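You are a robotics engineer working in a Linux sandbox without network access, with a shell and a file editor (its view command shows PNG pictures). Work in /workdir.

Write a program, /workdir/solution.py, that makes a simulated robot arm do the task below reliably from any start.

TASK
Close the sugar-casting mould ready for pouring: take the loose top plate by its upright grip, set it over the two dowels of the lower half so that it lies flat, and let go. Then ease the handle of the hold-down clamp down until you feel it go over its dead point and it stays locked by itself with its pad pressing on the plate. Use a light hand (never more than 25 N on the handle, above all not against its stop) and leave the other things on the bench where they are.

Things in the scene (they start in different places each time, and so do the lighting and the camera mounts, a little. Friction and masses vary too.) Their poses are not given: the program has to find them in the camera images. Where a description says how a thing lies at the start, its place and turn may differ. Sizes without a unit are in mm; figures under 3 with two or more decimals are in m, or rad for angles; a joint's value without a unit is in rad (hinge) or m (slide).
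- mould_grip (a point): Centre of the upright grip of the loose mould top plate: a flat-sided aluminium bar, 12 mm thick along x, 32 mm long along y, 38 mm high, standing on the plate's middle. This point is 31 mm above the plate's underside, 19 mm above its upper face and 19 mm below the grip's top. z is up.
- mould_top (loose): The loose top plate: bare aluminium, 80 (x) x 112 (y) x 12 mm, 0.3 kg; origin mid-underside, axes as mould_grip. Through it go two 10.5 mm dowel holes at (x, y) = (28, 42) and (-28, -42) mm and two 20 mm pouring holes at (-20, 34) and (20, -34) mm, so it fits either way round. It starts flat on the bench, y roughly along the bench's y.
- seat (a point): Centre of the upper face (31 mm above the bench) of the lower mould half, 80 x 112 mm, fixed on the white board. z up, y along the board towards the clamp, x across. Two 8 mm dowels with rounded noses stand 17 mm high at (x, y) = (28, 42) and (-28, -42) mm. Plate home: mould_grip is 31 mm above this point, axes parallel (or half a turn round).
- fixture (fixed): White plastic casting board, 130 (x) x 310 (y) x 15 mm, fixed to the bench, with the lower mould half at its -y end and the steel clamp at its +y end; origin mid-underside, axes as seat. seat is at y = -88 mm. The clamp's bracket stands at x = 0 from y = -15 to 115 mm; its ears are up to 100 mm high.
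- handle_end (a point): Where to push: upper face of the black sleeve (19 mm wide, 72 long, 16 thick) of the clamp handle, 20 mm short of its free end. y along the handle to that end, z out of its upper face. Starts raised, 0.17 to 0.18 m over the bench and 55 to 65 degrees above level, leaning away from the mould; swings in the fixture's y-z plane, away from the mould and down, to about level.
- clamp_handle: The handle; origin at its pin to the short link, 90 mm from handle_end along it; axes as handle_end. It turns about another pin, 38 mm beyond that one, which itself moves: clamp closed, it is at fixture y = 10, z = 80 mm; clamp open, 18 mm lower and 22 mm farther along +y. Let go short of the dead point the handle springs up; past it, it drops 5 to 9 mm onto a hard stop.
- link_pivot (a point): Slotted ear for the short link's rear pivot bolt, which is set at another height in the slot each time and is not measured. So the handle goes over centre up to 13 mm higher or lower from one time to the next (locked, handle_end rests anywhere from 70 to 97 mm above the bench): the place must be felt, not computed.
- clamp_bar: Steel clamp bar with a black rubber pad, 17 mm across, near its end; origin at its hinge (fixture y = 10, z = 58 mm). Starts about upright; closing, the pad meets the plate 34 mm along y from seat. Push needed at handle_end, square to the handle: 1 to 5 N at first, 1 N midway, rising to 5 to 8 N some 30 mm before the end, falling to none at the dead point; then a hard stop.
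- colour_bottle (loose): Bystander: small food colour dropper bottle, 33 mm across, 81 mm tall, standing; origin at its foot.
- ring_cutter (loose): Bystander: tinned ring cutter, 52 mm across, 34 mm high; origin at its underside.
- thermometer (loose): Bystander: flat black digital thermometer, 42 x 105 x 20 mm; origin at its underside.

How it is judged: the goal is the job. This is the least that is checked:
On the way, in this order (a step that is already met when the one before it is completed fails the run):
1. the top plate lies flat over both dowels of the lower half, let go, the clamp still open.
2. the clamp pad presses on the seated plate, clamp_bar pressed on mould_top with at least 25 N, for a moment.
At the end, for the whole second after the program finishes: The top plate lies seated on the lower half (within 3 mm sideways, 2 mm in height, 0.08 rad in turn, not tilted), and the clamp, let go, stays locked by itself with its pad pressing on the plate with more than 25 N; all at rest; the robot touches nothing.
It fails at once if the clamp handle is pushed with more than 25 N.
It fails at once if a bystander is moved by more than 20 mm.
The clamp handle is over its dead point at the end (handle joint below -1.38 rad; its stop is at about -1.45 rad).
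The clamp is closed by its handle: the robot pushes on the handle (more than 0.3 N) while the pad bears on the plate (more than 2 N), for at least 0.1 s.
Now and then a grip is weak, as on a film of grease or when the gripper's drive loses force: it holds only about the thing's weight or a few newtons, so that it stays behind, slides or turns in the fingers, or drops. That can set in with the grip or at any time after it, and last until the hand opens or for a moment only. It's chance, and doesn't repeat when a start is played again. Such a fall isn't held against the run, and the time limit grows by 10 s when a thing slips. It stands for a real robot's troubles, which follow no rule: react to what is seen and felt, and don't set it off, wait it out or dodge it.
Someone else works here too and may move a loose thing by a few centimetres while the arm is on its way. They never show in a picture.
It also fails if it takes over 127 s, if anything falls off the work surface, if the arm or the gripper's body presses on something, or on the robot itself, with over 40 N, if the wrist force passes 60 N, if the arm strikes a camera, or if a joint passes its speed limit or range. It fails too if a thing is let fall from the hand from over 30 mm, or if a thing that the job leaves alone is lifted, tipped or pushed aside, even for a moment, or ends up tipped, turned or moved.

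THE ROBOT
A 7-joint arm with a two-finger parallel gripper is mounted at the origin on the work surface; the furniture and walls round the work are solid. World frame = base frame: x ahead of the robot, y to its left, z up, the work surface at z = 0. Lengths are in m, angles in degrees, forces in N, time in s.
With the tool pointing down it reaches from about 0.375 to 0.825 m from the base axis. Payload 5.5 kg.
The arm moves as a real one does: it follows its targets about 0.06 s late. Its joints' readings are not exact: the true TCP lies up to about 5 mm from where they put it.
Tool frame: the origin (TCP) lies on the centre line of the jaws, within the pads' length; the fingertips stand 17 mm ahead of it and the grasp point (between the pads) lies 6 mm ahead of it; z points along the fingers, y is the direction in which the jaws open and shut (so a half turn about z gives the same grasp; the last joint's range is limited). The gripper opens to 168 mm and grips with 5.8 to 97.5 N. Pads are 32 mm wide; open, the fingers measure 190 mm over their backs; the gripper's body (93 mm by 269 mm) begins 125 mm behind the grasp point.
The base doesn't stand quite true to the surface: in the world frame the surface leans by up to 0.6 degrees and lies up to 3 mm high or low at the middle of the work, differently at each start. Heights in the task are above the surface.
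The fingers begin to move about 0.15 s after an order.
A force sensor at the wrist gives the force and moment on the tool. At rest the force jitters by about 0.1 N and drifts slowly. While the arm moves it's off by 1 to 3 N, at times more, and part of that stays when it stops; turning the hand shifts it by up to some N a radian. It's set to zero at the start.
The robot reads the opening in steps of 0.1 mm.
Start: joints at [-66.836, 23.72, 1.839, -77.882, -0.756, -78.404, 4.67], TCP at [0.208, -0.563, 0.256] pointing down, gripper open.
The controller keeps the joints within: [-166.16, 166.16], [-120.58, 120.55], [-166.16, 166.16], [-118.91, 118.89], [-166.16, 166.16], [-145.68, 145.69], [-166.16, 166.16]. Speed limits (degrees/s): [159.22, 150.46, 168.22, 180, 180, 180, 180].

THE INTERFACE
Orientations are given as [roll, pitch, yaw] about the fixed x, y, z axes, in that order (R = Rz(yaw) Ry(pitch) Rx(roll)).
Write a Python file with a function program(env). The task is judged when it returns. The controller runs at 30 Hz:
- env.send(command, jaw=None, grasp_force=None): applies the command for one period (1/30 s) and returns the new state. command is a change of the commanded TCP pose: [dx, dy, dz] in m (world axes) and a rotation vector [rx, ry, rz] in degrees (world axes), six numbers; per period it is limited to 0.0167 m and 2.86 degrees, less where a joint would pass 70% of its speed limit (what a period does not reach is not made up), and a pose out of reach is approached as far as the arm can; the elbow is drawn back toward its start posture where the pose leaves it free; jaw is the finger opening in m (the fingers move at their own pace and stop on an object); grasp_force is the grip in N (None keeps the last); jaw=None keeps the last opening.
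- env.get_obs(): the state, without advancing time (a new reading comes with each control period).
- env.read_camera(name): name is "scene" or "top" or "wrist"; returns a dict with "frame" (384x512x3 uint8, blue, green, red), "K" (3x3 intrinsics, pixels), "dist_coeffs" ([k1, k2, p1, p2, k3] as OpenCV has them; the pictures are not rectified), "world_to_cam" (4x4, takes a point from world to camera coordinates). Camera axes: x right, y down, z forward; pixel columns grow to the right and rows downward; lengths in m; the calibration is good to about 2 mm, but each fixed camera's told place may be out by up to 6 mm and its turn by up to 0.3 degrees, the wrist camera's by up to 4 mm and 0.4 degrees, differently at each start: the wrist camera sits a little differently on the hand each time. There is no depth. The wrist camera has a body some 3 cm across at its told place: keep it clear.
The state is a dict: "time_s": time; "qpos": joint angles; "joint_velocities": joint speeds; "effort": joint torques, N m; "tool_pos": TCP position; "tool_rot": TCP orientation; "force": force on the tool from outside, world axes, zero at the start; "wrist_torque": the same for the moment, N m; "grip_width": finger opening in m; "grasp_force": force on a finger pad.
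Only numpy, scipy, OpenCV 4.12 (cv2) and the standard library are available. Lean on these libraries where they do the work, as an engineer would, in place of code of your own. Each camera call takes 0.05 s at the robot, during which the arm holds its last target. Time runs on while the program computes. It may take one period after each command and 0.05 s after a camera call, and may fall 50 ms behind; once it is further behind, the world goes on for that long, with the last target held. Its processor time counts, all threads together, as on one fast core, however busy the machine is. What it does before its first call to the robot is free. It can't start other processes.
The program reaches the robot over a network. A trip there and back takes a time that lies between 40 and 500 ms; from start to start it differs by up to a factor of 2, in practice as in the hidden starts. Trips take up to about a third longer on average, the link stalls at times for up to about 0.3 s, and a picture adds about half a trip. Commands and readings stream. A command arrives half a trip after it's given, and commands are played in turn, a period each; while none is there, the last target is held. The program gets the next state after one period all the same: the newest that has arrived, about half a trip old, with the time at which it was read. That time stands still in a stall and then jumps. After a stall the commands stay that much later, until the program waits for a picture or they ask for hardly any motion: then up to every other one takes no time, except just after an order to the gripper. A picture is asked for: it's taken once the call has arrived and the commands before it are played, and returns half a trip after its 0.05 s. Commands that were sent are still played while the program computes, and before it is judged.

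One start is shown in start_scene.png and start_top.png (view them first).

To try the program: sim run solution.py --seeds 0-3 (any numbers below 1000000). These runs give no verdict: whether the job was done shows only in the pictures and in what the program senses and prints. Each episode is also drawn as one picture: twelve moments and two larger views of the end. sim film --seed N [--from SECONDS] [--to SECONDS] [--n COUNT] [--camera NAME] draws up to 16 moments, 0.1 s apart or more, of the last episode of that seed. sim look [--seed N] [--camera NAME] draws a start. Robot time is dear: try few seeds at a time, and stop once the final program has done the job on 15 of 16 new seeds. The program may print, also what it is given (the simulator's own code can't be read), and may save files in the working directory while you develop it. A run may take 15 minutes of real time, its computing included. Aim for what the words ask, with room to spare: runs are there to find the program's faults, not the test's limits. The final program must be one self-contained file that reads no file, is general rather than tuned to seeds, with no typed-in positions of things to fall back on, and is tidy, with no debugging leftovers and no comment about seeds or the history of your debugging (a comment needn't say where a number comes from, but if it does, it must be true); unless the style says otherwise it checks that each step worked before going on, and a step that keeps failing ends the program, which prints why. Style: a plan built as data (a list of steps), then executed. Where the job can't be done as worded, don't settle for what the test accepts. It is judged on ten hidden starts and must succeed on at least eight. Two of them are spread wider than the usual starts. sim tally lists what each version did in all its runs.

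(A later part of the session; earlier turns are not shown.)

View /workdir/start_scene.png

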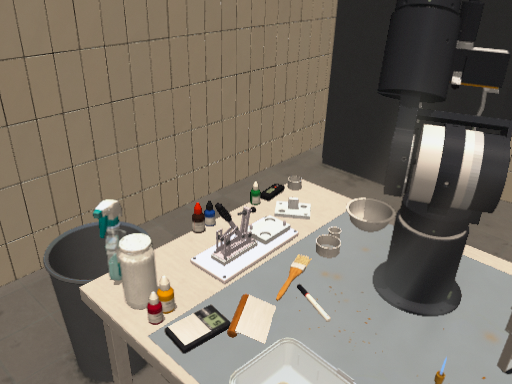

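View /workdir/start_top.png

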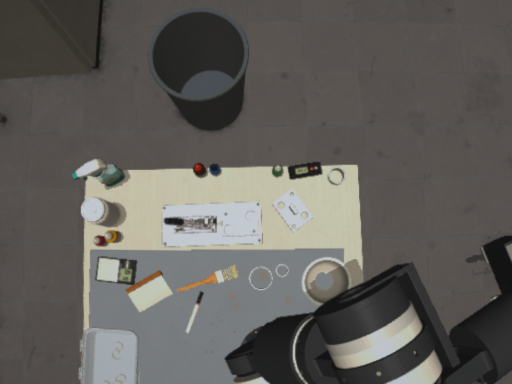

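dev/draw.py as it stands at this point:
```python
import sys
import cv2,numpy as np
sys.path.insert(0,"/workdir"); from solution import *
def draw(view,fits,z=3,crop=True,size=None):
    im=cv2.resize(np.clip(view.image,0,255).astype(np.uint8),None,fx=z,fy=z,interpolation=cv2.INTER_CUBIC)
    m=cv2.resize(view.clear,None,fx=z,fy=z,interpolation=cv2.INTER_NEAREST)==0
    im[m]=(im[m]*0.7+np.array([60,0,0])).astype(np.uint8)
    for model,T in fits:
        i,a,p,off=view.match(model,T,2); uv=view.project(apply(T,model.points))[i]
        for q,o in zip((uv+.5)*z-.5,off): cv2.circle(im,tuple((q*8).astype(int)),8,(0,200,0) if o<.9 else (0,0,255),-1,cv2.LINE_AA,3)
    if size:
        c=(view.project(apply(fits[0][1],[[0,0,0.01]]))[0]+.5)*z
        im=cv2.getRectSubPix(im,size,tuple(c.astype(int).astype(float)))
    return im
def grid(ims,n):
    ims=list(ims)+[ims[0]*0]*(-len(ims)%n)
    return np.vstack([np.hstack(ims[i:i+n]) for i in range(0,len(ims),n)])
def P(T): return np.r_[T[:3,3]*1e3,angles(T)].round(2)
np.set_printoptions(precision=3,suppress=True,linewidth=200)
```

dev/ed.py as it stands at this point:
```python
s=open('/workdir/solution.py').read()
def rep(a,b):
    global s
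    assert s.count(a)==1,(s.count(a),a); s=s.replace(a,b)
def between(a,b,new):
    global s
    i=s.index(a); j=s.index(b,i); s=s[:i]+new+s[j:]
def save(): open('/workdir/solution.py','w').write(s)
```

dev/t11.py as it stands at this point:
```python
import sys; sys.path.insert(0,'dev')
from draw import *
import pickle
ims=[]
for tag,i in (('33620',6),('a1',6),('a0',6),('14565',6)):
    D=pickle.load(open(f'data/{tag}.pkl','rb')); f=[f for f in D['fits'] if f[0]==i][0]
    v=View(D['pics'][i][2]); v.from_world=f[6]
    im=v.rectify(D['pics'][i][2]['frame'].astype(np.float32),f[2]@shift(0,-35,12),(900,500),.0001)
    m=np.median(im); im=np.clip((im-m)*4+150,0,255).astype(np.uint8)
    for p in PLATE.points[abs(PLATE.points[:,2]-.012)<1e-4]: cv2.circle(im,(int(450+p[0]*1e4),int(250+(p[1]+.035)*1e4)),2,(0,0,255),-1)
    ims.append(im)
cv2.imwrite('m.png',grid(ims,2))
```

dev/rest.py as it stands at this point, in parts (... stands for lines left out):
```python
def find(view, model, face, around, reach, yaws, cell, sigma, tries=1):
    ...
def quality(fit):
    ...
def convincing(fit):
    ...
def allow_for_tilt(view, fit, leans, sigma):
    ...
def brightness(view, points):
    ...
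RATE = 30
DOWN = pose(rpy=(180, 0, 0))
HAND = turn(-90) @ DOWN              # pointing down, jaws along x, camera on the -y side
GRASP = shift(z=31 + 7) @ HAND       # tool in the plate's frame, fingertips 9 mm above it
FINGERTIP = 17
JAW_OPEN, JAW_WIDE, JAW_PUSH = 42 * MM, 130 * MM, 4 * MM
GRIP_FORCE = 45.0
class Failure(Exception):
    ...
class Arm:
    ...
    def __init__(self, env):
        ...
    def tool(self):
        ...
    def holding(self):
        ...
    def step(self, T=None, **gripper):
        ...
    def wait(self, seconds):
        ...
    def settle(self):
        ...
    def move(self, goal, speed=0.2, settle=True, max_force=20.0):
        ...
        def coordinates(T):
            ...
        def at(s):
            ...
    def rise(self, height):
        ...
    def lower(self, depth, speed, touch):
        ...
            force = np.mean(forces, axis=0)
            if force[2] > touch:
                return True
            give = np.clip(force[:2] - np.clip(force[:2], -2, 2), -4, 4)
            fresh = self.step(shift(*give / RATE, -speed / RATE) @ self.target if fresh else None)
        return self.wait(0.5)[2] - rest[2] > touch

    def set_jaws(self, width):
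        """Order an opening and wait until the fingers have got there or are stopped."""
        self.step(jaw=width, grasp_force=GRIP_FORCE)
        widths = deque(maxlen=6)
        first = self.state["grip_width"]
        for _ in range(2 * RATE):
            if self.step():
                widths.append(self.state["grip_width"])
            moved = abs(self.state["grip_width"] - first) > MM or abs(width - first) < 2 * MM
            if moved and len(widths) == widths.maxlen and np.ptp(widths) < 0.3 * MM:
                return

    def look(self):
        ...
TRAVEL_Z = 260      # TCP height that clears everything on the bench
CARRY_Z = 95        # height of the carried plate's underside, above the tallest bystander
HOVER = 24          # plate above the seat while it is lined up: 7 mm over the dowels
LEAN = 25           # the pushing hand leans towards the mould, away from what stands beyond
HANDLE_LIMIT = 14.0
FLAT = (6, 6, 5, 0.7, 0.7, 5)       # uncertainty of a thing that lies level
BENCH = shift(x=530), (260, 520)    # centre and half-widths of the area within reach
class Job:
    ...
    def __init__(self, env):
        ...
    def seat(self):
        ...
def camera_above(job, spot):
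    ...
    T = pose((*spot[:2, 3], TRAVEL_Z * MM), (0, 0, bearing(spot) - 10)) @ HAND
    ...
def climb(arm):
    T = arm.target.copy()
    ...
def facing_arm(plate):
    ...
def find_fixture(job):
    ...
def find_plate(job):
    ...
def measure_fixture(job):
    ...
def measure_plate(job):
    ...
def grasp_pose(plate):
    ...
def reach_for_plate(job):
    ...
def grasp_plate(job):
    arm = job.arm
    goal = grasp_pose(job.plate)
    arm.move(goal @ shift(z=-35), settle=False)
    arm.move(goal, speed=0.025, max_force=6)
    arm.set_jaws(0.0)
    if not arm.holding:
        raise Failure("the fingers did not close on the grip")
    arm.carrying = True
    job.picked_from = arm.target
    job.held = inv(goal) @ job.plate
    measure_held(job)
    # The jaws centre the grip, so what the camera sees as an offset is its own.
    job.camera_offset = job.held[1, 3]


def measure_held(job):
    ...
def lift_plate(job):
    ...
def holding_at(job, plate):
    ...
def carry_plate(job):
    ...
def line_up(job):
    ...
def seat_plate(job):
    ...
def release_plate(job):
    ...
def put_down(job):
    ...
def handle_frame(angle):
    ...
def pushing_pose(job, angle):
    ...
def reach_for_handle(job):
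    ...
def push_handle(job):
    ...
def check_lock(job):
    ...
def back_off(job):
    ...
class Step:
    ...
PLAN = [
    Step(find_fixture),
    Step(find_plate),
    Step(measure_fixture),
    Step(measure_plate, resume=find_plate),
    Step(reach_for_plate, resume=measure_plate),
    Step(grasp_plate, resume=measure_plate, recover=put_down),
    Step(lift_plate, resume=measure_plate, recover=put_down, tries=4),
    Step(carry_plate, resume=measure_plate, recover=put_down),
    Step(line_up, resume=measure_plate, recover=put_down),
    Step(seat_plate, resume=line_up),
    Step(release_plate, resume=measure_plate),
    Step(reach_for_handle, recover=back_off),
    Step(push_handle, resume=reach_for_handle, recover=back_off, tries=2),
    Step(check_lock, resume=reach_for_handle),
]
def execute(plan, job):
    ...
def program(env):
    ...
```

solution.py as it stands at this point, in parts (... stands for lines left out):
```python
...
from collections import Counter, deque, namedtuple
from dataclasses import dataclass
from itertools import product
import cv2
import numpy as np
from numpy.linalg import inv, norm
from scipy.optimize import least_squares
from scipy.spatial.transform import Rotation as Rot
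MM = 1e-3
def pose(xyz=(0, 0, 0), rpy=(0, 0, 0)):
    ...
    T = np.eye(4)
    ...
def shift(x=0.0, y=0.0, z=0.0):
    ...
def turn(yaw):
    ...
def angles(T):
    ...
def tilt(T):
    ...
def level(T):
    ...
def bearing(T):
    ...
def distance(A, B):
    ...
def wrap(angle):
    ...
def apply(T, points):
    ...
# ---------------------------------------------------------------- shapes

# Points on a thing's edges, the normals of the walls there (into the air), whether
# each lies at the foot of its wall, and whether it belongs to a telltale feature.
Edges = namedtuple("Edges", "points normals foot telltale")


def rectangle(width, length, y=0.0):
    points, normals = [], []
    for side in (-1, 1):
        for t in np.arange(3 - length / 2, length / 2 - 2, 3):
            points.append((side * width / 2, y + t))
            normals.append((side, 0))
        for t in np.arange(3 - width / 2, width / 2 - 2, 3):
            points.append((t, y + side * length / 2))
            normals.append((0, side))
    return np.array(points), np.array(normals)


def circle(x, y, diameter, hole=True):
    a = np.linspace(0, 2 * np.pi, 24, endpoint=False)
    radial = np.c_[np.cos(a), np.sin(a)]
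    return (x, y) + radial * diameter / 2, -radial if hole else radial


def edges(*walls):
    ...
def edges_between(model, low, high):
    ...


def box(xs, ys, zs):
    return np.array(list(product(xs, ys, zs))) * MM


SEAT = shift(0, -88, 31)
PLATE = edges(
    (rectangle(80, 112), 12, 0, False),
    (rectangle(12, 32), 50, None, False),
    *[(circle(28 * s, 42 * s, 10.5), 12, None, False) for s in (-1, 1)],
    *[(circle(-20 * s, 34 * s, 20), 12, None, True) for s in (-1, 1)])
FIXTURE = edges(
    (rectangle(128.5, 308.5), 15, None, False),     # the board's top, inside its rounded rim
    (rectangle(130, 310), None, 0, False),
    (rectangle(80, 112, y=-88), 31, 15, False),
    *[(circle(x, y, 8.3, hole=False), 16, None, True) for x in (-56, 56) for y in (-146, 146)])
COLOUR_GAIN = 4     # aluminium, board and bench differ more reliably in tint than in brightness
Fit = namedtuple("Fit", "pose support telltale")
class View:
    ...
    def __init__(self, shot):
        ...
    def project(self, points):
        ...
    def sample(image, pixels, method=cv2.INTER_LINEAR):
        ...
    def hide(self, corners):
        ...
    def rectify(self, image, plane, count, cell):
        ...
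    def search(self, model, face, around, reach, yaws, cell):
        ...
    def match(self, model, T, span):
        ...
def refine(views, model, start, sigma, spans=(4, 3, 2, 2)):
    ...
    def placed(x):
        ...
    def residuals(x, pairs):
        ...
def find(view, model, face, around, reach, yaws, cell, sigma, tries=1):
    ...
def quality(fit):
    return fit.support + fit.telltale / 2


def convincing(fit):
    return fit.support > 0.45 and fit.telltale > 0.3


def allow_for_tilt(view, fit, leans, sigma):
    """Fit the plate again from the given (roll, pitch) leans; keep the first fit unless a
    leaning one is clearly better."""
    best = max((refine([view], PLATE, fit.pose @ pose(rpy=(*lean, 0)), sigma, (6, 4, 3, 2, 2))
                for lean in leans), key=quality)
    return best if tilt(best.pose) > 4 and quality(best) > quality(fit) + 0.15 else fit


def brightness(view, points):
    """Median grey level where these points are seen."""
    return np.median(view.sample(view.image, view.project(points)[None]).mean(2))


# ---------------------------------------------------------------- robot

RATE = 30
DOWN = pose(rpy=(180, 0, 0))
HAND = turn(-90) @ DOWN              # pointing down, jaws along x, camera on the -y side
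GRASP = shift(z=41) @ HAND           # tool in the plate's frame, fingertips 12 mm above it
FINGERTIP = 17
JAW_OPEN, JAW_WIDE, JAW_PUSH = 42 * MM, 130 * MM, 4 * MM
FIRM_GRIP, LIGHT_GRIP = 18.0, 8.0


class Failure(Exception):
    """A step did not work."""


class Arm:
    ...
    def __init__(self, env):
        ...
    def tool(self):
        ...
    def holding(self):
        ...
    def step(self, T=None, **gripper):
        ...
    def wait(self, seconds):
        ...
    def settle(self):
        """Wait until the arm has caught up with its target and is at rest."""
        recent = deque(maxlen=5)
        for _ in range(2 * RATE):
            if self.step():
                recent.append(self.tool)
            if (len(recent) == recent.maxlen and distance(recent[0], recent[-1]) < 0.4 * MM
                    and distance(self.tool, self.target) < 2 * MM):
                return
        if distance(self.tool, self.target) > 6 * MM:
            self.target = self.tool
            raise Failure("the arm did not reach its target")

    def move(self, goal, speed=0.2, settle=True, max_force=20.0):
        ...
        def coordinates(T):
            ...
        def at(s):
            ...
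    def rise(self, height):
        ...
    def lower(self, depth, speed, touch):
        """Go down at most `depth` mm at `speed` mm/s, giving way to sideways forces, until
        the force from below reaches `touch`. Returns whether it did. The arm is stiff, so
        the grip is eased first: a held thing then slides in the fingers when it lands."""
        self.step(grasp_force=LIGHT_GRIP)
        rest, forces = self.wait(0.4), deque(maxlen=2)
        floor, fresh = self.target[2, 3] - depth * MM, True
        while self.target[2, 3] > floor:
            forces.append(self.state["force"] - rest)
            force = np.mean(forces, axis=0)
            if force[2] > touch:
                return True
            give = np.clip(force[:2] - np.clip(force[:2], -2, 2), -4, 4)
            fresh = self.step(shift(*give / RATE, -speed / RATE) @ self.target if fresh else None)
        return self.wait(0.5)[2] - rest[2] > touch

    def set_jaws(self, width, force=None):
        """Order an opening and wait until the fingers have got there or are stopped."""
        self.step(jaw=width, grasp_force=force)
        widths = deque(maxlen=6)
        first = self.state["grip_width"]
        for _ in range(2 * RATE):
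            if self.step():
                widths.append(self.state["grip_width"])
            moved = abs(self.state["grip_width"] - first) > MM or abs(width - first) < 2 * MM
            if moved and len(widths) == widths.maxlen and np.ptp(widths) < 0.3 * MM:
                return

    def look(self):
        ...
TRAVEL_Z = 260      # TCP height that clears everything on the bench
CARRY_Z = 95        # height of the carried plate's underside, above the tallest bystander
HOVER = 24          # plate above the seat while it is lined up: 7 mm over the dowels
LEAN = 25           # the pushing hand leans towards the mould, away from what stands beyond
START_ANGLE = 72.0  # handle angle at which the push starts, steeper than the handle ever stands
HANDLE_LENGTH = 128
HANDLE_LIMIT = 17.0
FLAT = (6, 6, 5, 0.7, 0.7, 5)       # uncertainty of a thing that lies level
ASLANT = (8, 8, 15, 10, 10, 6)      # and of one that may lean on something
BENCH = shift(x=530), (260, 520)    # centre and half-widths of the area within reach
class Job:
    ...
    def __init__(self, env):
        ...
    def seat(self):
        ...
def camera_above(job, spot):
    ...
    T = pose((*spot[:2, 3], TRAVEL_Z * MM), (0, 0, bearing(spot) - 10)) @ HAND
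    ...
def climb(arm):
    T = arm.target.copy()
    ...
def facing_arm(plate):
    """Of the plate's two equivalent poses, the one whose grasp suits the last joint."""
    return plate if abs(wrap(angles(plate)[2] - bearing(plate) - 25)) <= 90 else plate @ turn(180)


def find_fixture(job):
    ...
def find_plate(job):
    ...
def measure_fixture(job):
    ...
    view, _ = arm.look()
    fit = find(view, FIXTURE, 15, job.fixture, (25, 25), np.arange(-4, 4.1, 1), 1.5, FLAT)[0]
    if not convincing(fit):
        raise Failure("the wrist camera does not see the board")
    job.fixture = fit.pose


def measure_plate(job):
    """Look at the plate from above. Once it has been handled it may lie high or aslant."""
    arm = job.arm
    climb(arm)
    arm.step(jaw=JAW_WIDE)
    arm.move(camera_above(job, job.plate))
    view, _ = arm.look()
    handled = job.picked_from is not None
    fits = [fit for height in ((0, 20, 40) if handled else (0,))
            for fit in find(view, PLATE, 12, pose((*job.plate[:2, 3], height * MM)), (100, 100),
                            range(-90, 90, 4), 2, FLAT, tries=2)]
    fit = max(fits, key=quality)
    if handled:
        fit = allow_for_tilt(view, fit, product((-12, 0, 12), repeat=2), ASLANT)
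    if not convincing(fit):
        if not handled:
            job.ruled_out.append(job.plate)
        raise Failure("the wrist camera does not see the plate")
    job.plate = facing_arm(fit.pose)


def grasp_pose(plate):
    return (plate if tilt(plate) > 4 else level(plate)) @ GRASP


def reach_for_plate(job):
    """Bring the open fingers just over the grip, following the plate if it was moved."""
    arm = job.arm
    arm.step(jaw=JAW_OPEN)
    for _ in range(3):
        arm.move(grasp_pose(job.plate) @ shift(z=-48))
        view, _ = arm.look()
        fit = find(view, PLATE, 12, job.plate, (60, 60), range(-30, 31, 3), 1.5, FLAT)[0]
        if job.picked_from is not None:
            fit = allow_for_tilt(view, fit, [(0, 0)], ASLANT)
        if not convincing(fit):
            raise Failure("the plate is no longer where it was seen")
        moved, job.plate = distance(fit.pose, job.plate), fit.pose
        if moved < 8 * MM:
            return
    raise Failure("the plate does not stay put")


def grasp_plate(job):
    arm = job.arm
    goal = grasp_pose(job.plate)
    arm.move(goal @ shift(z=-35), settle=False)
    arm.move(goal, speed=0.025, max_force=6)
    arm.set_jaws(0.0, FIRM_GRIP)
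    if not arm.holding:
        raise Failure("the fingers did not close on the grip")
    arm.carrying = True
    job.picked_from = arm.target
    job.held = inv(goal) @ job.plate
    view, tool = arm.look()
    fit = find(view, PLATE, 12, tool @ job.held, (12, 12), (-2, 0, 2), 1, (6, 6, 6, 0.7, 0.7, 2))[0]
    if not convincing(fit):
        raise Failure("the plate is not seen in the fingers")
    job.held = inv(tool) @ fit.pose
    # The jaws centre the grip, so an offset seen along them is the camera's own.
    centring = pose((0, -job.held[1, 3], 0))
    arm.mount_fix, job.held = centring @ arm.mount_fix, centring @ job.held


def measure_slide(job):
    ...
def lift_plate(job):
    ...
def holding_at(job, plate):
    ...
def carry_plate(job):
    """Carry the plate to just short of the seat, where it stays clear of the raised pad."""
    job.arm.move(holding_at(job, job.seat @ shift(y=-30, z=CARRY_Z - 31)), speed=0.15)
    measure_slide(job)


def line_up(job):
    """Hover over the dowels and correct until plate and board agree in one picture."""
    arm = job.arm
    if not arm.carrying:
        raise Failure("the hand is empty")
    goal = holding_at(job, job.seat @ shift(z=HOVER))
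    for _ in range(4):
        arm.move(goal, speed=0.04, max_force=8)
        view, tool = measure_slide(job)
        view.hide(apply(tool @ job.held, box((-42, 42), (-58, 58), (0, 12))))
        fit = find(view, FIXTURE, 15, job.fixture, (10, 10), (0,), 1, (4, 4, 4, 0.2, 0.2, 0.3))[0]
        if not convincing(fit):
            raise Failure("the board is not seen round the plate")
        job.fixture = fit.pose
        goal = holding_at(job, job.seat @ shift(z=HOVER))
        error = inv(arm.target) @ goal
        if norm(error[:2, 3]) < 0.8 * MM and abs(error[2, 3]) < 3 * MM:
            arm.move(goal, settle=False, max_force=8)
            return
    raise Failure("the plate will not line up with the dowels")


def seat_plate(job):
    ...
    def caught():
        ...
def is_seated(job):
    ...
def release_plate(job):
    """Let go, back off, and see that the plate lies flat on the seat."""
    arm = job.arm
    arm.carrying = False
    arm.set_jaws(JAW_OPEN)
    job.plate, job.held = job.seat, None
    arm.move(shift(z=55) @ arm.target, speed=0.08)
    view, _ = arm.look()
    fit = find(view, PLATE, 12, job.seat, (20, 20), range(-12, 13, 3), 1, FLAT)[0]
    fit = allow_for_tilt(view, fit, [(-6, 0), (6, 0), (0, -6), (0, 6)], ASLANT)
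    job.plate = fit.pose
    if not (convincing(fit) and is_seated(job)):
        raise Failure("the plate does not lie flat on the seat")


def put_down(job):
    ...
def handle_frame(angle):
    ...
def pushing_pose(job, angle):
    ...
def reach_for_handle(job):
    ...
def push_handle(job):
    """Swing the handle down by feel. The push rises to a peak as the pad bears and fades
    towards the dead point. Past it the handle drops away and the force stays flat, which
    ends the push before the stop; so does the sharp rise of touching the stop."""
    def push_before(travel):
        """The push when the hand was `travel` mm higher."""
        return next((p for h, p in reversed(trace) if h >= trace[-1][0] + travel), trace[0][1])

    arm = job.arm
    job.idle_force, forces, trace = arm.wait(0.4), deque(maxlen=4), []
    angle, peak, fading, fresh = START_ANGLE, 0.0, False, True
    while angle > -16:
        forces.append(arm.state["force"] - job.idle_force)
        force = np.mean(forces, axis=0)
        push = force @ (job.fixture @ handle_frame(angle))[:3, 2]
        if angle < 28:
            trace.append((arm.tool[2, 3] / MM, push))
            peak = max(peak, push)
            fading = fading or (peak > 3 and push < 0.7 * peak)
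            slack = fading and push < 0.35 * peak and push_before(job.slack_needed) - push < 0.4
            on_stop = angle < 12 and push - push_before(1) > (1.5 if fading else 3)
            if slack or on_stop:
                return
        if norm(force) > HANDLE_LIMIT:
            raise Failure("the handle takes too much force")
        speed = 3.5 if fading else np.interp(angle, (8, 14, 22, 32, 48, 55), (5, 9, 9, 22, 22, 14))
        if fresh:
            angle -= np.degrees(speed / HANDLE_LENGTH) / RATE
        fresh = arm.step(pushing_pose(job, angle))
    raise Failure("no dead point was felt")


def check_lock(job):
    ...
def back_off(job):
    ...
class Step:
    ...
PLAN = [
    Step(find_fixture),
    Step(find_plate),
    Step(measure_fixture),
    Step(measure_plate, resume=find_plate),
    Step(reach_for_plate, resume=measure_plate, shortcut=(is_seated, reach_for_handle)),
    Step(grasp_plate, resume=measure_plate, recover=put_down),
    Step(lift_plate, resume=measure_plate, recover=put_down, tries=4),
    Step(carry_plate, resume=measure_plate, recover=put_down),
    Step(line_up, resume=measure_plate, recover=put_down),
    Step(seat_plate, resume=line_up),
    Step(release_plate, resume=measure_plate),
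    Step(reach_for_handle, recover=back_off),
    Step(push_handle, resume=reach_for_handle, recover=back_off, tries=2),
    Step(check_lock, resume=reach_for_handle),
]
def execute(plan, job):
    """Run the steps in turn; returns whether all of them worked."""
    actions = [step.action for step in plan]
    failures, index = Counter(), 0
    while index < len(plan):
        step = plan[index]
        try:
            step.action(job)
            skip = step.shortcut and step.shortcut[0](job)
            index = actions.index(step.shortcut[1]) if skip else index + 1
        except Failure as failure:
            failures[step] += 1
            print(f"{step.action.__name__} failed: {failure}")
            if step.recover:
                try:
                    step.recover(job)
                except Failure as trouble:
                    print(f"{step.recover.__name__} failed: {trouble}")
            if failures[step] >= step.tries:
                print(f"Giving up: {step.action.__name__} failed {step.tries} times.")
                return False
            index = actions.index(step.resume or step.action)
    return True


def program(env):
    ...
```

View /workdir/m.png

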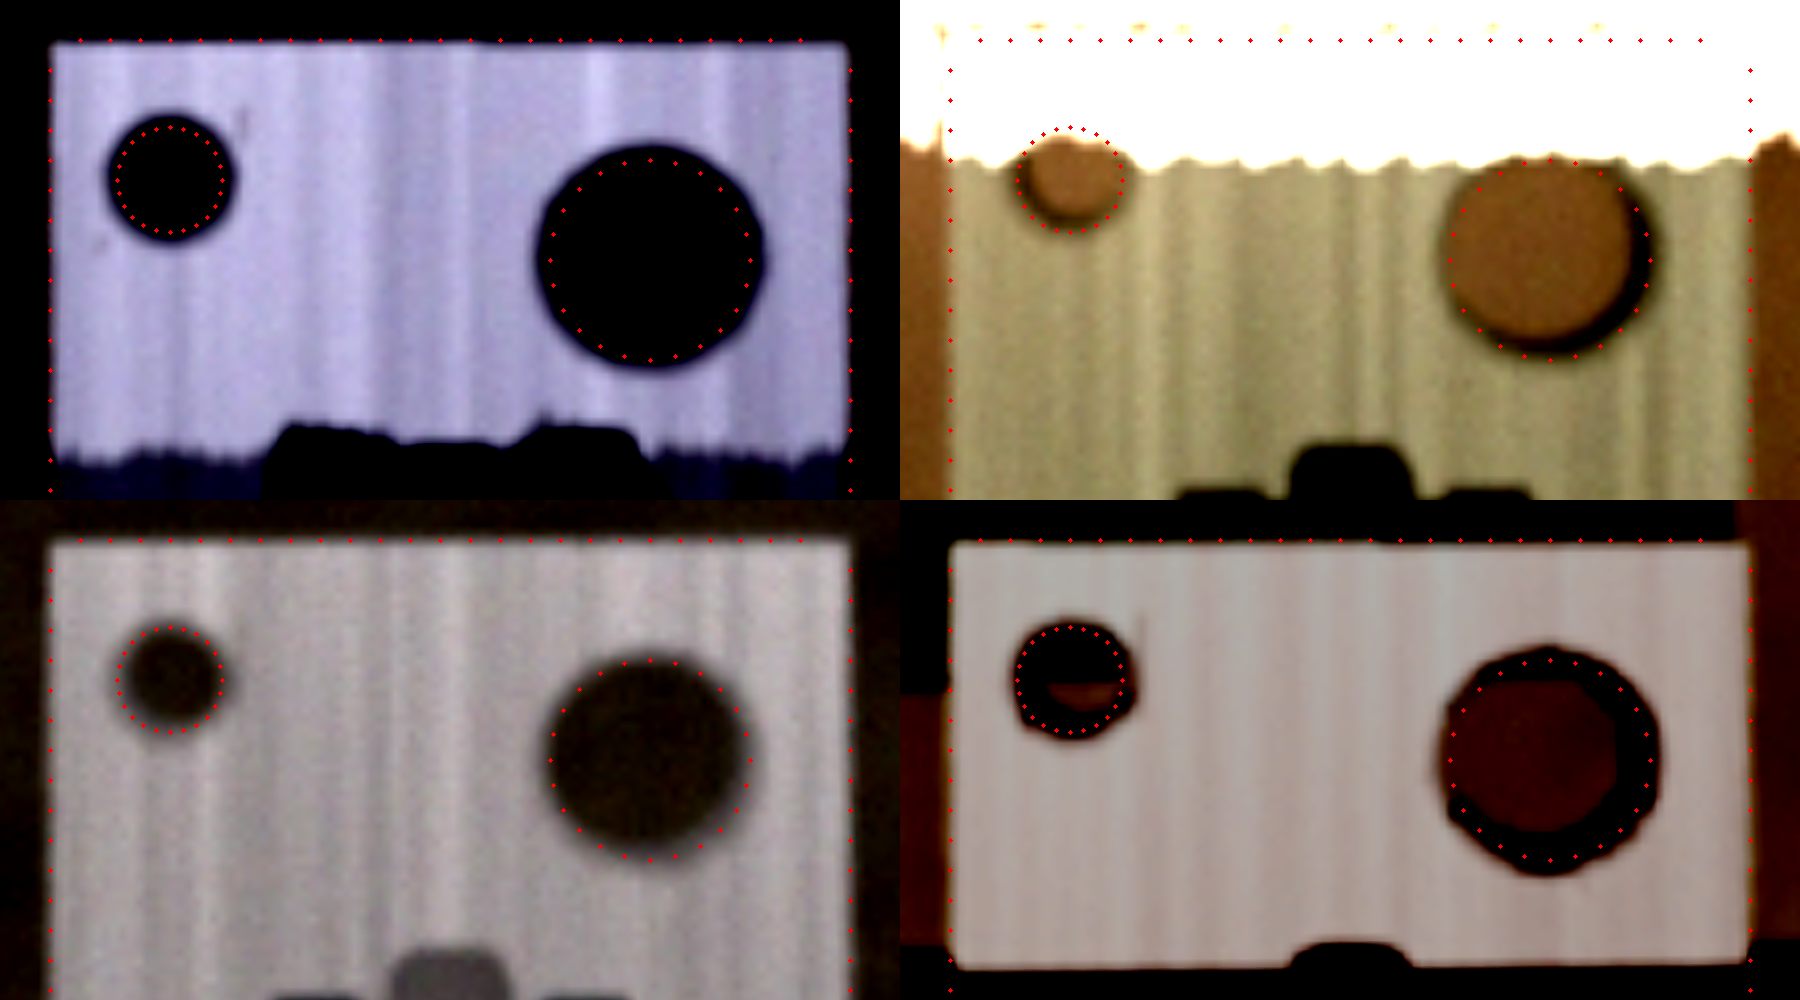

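```bash
cd /workdir; cat > dev/t12.py <<'E'
import sys; sys.path.insert(0,'dev')
from draw import *
import pickle
data=[]
for tag in ('33620','a1','a0','14565','40727'):
    D=pickle.load(open(f'data/{tag}.pkl','rb'))
    for i,p in enumerate(D['pics']):
        fs=[f for f in D['fits'] if f[0]==i and f[1]=='P']
        if fs and p[1]=='wrist' and not(tag=='a0' and i>10):
            f=max(fs,key=lambda f:f[3]); v=View(p[2]); v.from_world=f[6]; v.pose=inv(f[6]); v.clear=np.unpackbits(f[5]).reshape(384,512); data.append((v,level(f[2])))
for e in (0,.6,1,1.4,1.8):
    M=edges((rectangle(80,112),12,0,False),(rectangle(12,32),50,None,False),*[(circle(28*s,42*s,10.5+e),12,None,False) for s in(-1,1)],*[(circle(-20*s,34*s,20+e),12,None,True) for s in(-1,1)])
    r=np.array([refine([v],M,T,FLAT)[1:] for v,T in data]); print(e,r.mean(0),r.min(0))
E
python3 dev/t12.py
```

```text
0 [0.886 0.761] [0.763 0.458]
0.6 [0.918 0.862] [0.805 0.625]
1 [0.919 0.893] [0.763 0.583]
1.4 [0.908 0.882] [0.735 0.333]
1.8 [0.883 0.851] [0.717 0.375]
```

```bash
cd /workdir; python3 - <<'E'
import sys; sys.path.insert(0,'dev')
from ed import *
between("def rectangle","def circle",'''def rectangle(width, length, y=0.0):
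    def along(size):
        return np.linspace(3 - size / 2, size / 2 - 3, int(size / 3))

    rows = [(side * width / 2, y + t, side, 0) for side in (-1, 1) for t in along(length)]
    rows += [(t, y + side * length / 2, 0, side) for side in (-1, 1) for t in along(width)]
    return np.hsplit(np.array(rows), 2)


''')
rep("42 * s, 10.5)","42 * s, 10.5 + RIM)"); rep("34 * s, 20)","34 * s, 20 + RIM)")
rep("PLATE = edges(","RIM = 0.8           # the plate's holes look this much wider than their bores\nPLATE = edges(")
rep("FIRM_GRIP, LIGHT_GRIP = 18.0, 8.0","GRIP_FORCE = 10.0   # the arm is stiff: a light grip lets the plate slide when it lands")
rep('''Returns whether it did. The arm is stiff, so
        the grip is eased first: a held thing then slides in the fingers when it lands."""
        self.step(grasp_force=LIGHT_GRIP)
''','''"""
''')
rep("reaches `touch`. \"\"\"","reaches `touch`.\"\"\"")
rep('''                return True
            give''','''                return
            give''')
rep('''        return self.wait(0.5)[2] - rest[2] > touch
''','''        self.wait(0.4)
''')
rep("def set_jaws(self, width, force=None):","def set_jaws(self, width):")
rep("grasp_force=force)","grasp_force=GRIP_FORCE)")
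rep("arm.set_jaws(0.0, FIRM_GRIP)","arm.set_jaws(0.0)")
rep('''        if distance(self.tool, self.target) > 6 * MM:
            self.target = self.tool
            raise Failure("the arm did not reach its target")
''','''        if self.resync() > 6 * MM:
            raise Failure("the arm did not reach its target")

    def resync(self):
        """At rest: if the controller has cut commands short, go on from where the arm is.
        Returns how far off the target was."""
        off = distance(self.tool, self.target)
        if off > 1.2 * MM:
            self.target = self.tool
        return off
''')
rep("bearing(plate) - 25)) <= 90","bearing(plate) - 35)) <= 90")
between("def measure_plate","def grasp_pose",'''def measure_plate(job):
    """Look at the plate from above. Once it has been handled it may lie high or aslant."""
    arm = job.arm
    climb(arm)
    arm.step(jaw=JAW_WIDE)
    arm.move(camera_above(job, job.plate))
    view, _ = arm.look()
    spot = pose((*job.plate[:2, 3], 0))
    fit = find(view, PLATE, 12, spot, (100, 100), range(-90, 90, 4), 2, FLAT, tries=2)[0]
    if job.picked_from is not None and (fit.support < 0.85 or fit.pose[2, 3] > 8 * MM):
        arm.move(arm.target @ shift(x=40, y=-80))
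        fit = find_fallen_plate([view, arm.look()[0]], spot)
    if not convincing(fit):
        if job.picked_from is None:
            job.ruled_out.append(job.plate)
        raise Failure("the wrist camera does not see the plate")
    job.plate = facing_arm(fit.pose)


def find_fallen_plate(views, spot):
    """Search planes of several heights and slopes near the spot, and fit to both views."""
    planes = [shift(z=height) for height in (0, 31)]
    planes += [shift(z=height) @ turn(towards) @ pose(rpy=(slope, 0, 0)) @ turn(-towards)
               for slope, height in ((12, 12), (15, 42), (28, 25)) for towards in range(0, 360, 45)]
    found = [views[0].search(PLATE, 12 * MM, spot @ plane, (80 * MM, 80 * MM),
                             range(-90, 90, 5), 2.5 * MM)[0] for plane in planes]
    fits = [refine(views[:1], PLATE, T, ASLANT, (5, 3, 2))
            for _, T in sorted(found, key=lambda f: -f[0])[:8]]
    return max((refine(views, PLATE, fit.pose, ASLANT, (6, 4, 3, 2, 2))
                for fit in sorted(fits, key=quality)[-4:]), key=quality)


''')
rep('''        if job.picked_from is not None:
            fit = allow_for_tilt(view, fit, [(0, 0)], ASLANT)
''','')
between("def allow_for_tilt","def brightness","")
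rep('''    fit = allow_for_tilt(view, fit, [(-6, 0), (6, 0), (0, -6), (0, 6)], ASLANT)
''','''    cocked = max((refine([view], PLATE, fit.pose @ pose(rpy=(*lean, 0)), ASLANT, (6, 4, 3, 2, 2))
                  for lean in product((-7, 7), repeat=2)), key=quality)
    if quality(cocked) > quality(fit) + 0.15:
        fit = cocked
''')
rep("shift(y=-30, z=CARRY_Z - 31)","shift(y=-12, z=CARRY_Z - 40)")
rep('''        goal = holding_at(job, job.seat @ shift(z=HOVER))
        error''','''        goal = holding_at(job, job.seat @ shift(z=HOVER))
        arm.wait(0.2)
        arm.resync()
        error''')
rep("arm.wait(0.4), deque(maxlen=4), []","arm.wait(0.4), deque(maxlen=5), []")
save()
E
cat > dev/drop.py <<'E'
"""Development test: lets the plate go once at an awkward place, to exercise the recovery."""
import types,sys,numpy as np
R=types.ModuleType('rec'); exec(open('/workdir/dev/rec.py').read(),R.__dict__); S=R.S
CASE=eval(open('/workdir/dev/case.txt').read())
orig=S.carry_plate; done=[]
def carry_plate(job):
    if done: return orig(job)
    done.append(1); x,y,z,yaw=CASE; a=job.arm
    a.move(S.holding_at(job,job.seat@S.shift(x,y,64)@S.turn(yaw)),speed=.15)
    a.move(S.holding_at(job,job.seat@S.shift(x,y,z)@S.turn(yaw)),speed=.05)
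    a.carrying=False; a.step(jaw=.06); a.wait(1.0)
    raise S.Failure('injected drop')
S.PLAN=[S.Step(carry_plate,s.resume,s.recover,s.tries) if s.action is orig else s for s in S.PLAN]
def program(env): R.run(env)
E
echo "(-15,-75,20,15)" > dev/case.txt; sim run dev/drop.py --seeds 4 | tee out.txt; python3 dev/show.py $(grep -oP 'tag \K.*' out.txt) | cut -c1-250
```

View /workdir/m.png

```text
seed 4: ran (72.55 s, 1.83 s of it while the program computed)
  peaks (forces smoothed over 0.04 s; joint_speed as a share of its limit): {'wrist_N': 9.16, 'joint_speed': 0.6}
  printed:
    carry_plate failed: injected drop
    The plate is seated and the clamp is locked.
    tag 27658
seed 4 drawn, picture: /workdir/pics/film_12_4.png
1 run
find_fixture     True     0.0   0.0 F [462.15 192.19 -10.39   0.     0.   -14.7 ] P  H  
find_plate       True     0.0   0.0 F [462.15 192.19 -10.39   0.     0.   -14.7 ] P [429.69 -92.51  -0.93   0.     0.   -13.1 ] H  
measure_fixture  True     0.0   6.8 F [466.2  192.68  -4.91   0.41   0.51 -14.45] P [429.69 -92.51  -0.93   0.     0.   -13.1 ] H  
measure_plate    True     6.8   9.4 F [466.2  192.68  -4.91   0.41   0.51 -14.45] P [436.96 -91.74   0.82  -0.13  -0.82 -13.07] H  
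reach_for_plate  True     9.4  11.7 F [466.2  192.68  -4.91   0.41   0.51 -14.45] P [437.   -92.23  -1.41  -0.41  -0.37 -13.32] H  
grasp_plate      True    11.7  15.2 F [466.2  192.68  -4.91   0.41   0.51 -14.45] P [437.   -92.23  -1.41  -0.41  -0.37 -13.32] H [-0.    0.16  0.17 -0.35 -0.38  0.25] 
lift_plate       True    15.2  17.9 F [466.2  192.68  -4.91   0.41   0.51 -14.45] P [437.   -92.23  -1.41  -0.41  -0.37 -13.32] H [ 0.    0.16 -0.03 -0.35 -0.38  0.25] 
carry_plate      False   17.9  22.3 F [466.2  192.68  -4.91   0.41   0.51 -14.45] P [437.   -92.23  -1.41  -0.41  -0.37 -13.32] H [ 0.    0.16 -0.03 -0.35 -0.38  0.25] 
put_down         True    22.3  23.2 F [466.2  192.68  -4.91   0.41   0.51 -14.45] P [411.25  37.82  45.54   0.     0.     0.54] H  
measure_plate    True    23.2  26.0 F [466.2  192.68  -4.91   0.41   0.51 -14.45] P [396.29  -1.68   4.96   0.75  -0.83 -13.07] H  
reach_for_plate  True    26.0  28.5 F [466.2  192.68  -4.91   0.41   0.51 -14.45] P [396.53  -3.19   4.71   0.93  -0.29 -13.3 ] H  
grasp_plate      True    28.5  32.0 F [466.2  192.68  -4.91   0.41   0.51 -14.45] P [396.53  -3.19   4.71   0.93  -0.29 -13.3 ] H [-0.    0.08 -0.74  1.3  -0.29  0.34] 
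lift_plate       True    32.0  34.4 F [466.2  192.68  -4.91   0.41   0.51 -14.45] P [396.53  -3.19   4.71   0.93  -0.29 -13.3 ] H [ 0.    0.09 -0.95  1.3  -0.29  0.34] 
carry_plate      True    34.4  36.9 F [466.2  192.68  -4.91   0.41   0.51 -14.45] P [396.53  -3.19   4.71   0.93  -0.29 -13.3 ] H [ 0.    0.09 -1.3   1.3  -0.29  0.34] 
line_up          True    36.9  39.9 F [466.2  192.34  -5.15   0.34   0.52 -14.57] P [396.53  -3.19   4.71   0.93  -0.29 -13.3 ] H [ 0.    0.1  -1.72  1.3  -0.29  0.34] ('gap', array([ 0.24, -0.03, 24.28,  0.91, -0.81,  0.1 ]))
seat_plate       True    39.9  43.7 F [466.2  192.34  -5.15   0.34   0.52 -14.57] P [396.53  -3.19   4.71   0.93  -0.29 -13.3 ] H [ 0.    0.1  -1.72  1.3  -0.29  0.34] ('gap', array([ 0.42, -0.32,  6.72,  0.92, -0.82,  0.01]))
release_plate    True    43.7  46.4 F [466.2  192.34  -5.15   0.34   0.52 -14.57] P [444.11 105.94  29.6    0.21   0.29 -14.27] H  
reach_for_handle True    46.4  53.2 F [466.2  192.34  -5.15   0.34   0.52 -14.57] P [444.11 105.94  29.6    0.21   0.29 -14.27] H  
push_handle      True    53.2  66.4 F [466.2  192.34  -5.15   0.34   0.52 -14.57] P [444.11 105.94  29.6    0.21   0.29 -14.27] H  
check_lock       True    66.4  71.0 F [466.2  192.34  -5.15   0.34   0.52 -14.57] P [444.11 105.94  29.6    0.21   0.29 -14.27] H  
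1 find_fixture F [462.15 192.19 -10.39   0.1    0.54 -14.7 ] [(0.99, 1.0), (0.52, 0.16), (0.43, 0.12)]
2 find_plate P [429.69 -92.51  -0.93  -0.07   0.8  -13.1 ] [(0.98, 1.0), (0.54, 0.25), (0.33, 0.23), (0.41, 0.33), (0.38, 0.19), (0.42, 0.42)]
3 measure_fixture F [466.2  192.68  -4.91   0.41   0.51 -14.45] [(0.72, 1.0)]
4 measure_plate P [436.96 -91.74   0.82  -0.13  -0.82 -13.07] [(0.96, 1.0), (0.3, 0.19)]
5 reach_for_plate P [437.   -92.23  -1.41  -0.41  -0.37 -13.32] [(0.99, 1.0)]
6 grasp_plate P [437.09 -92.47  -0.93  -0.41  -0.35 -13.08] [(0.94, 0.83)]
7 lift_plate P [437.43 -92.31  17.24  -0.4   -0.41 -13.06] [(0.99, 1.0), (0.99, 1.0), (0.99, 1.0), (0.99, 1.0), (0.51, 0.79), (0.49, 0.75)]
8 measure_plate P [396.29  -1.68   4.96   0.75  -0.83 -13.07] [(0.91, 0.96), (0.36, 0.12)]
9 reach_for_plate P [396.53  -3.19   4.71   0.93  -0.29 -13.3 ] [(0.92, 0.89)]
10 grasp_plate P [396.66  -3.44   4.45   1.25  -0.29 -12.96] [(0.93, 0.88)]
11 lift_plate P [396.94  -3.16  22.85   1.29  -0.36 -12.94] [(0.95, 0.96), (0.95, 0.96), (0.96, 1.0), (0.96, 1.0), (0.57, 0.75), (0.56, 0.75)]
12 carry_plate P [441.92  94.76  80.75   1.26  -0.29 -14.45] [(0.79, 0.46), (0.79, 0.46), (0.81, 0.5), (0.76, 0.67), (0.54, 0.75), (0.55, 0.67)]
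13 line_up P [444.31 107.1   49.35   1.3   -0.23 -14.51] [(0.82, 0.67), (0.82, 0.67), (0.82, 0.67), (0.62, 0.79), (0.65, 0.83), (0.64, 0.83)]
13 line_up F [466.2  192.34  -5.15   0.34   0.52 -14.57] [(0.96, 1.0)]
14 release_plate P [444.11 105.94  29.6    0.21   0.29 -14.27] [(0.77, 0.8), (0.7, 0.86), (0.67, 0.77), (0.68, 0.74), (0.72, 0.63)]
```

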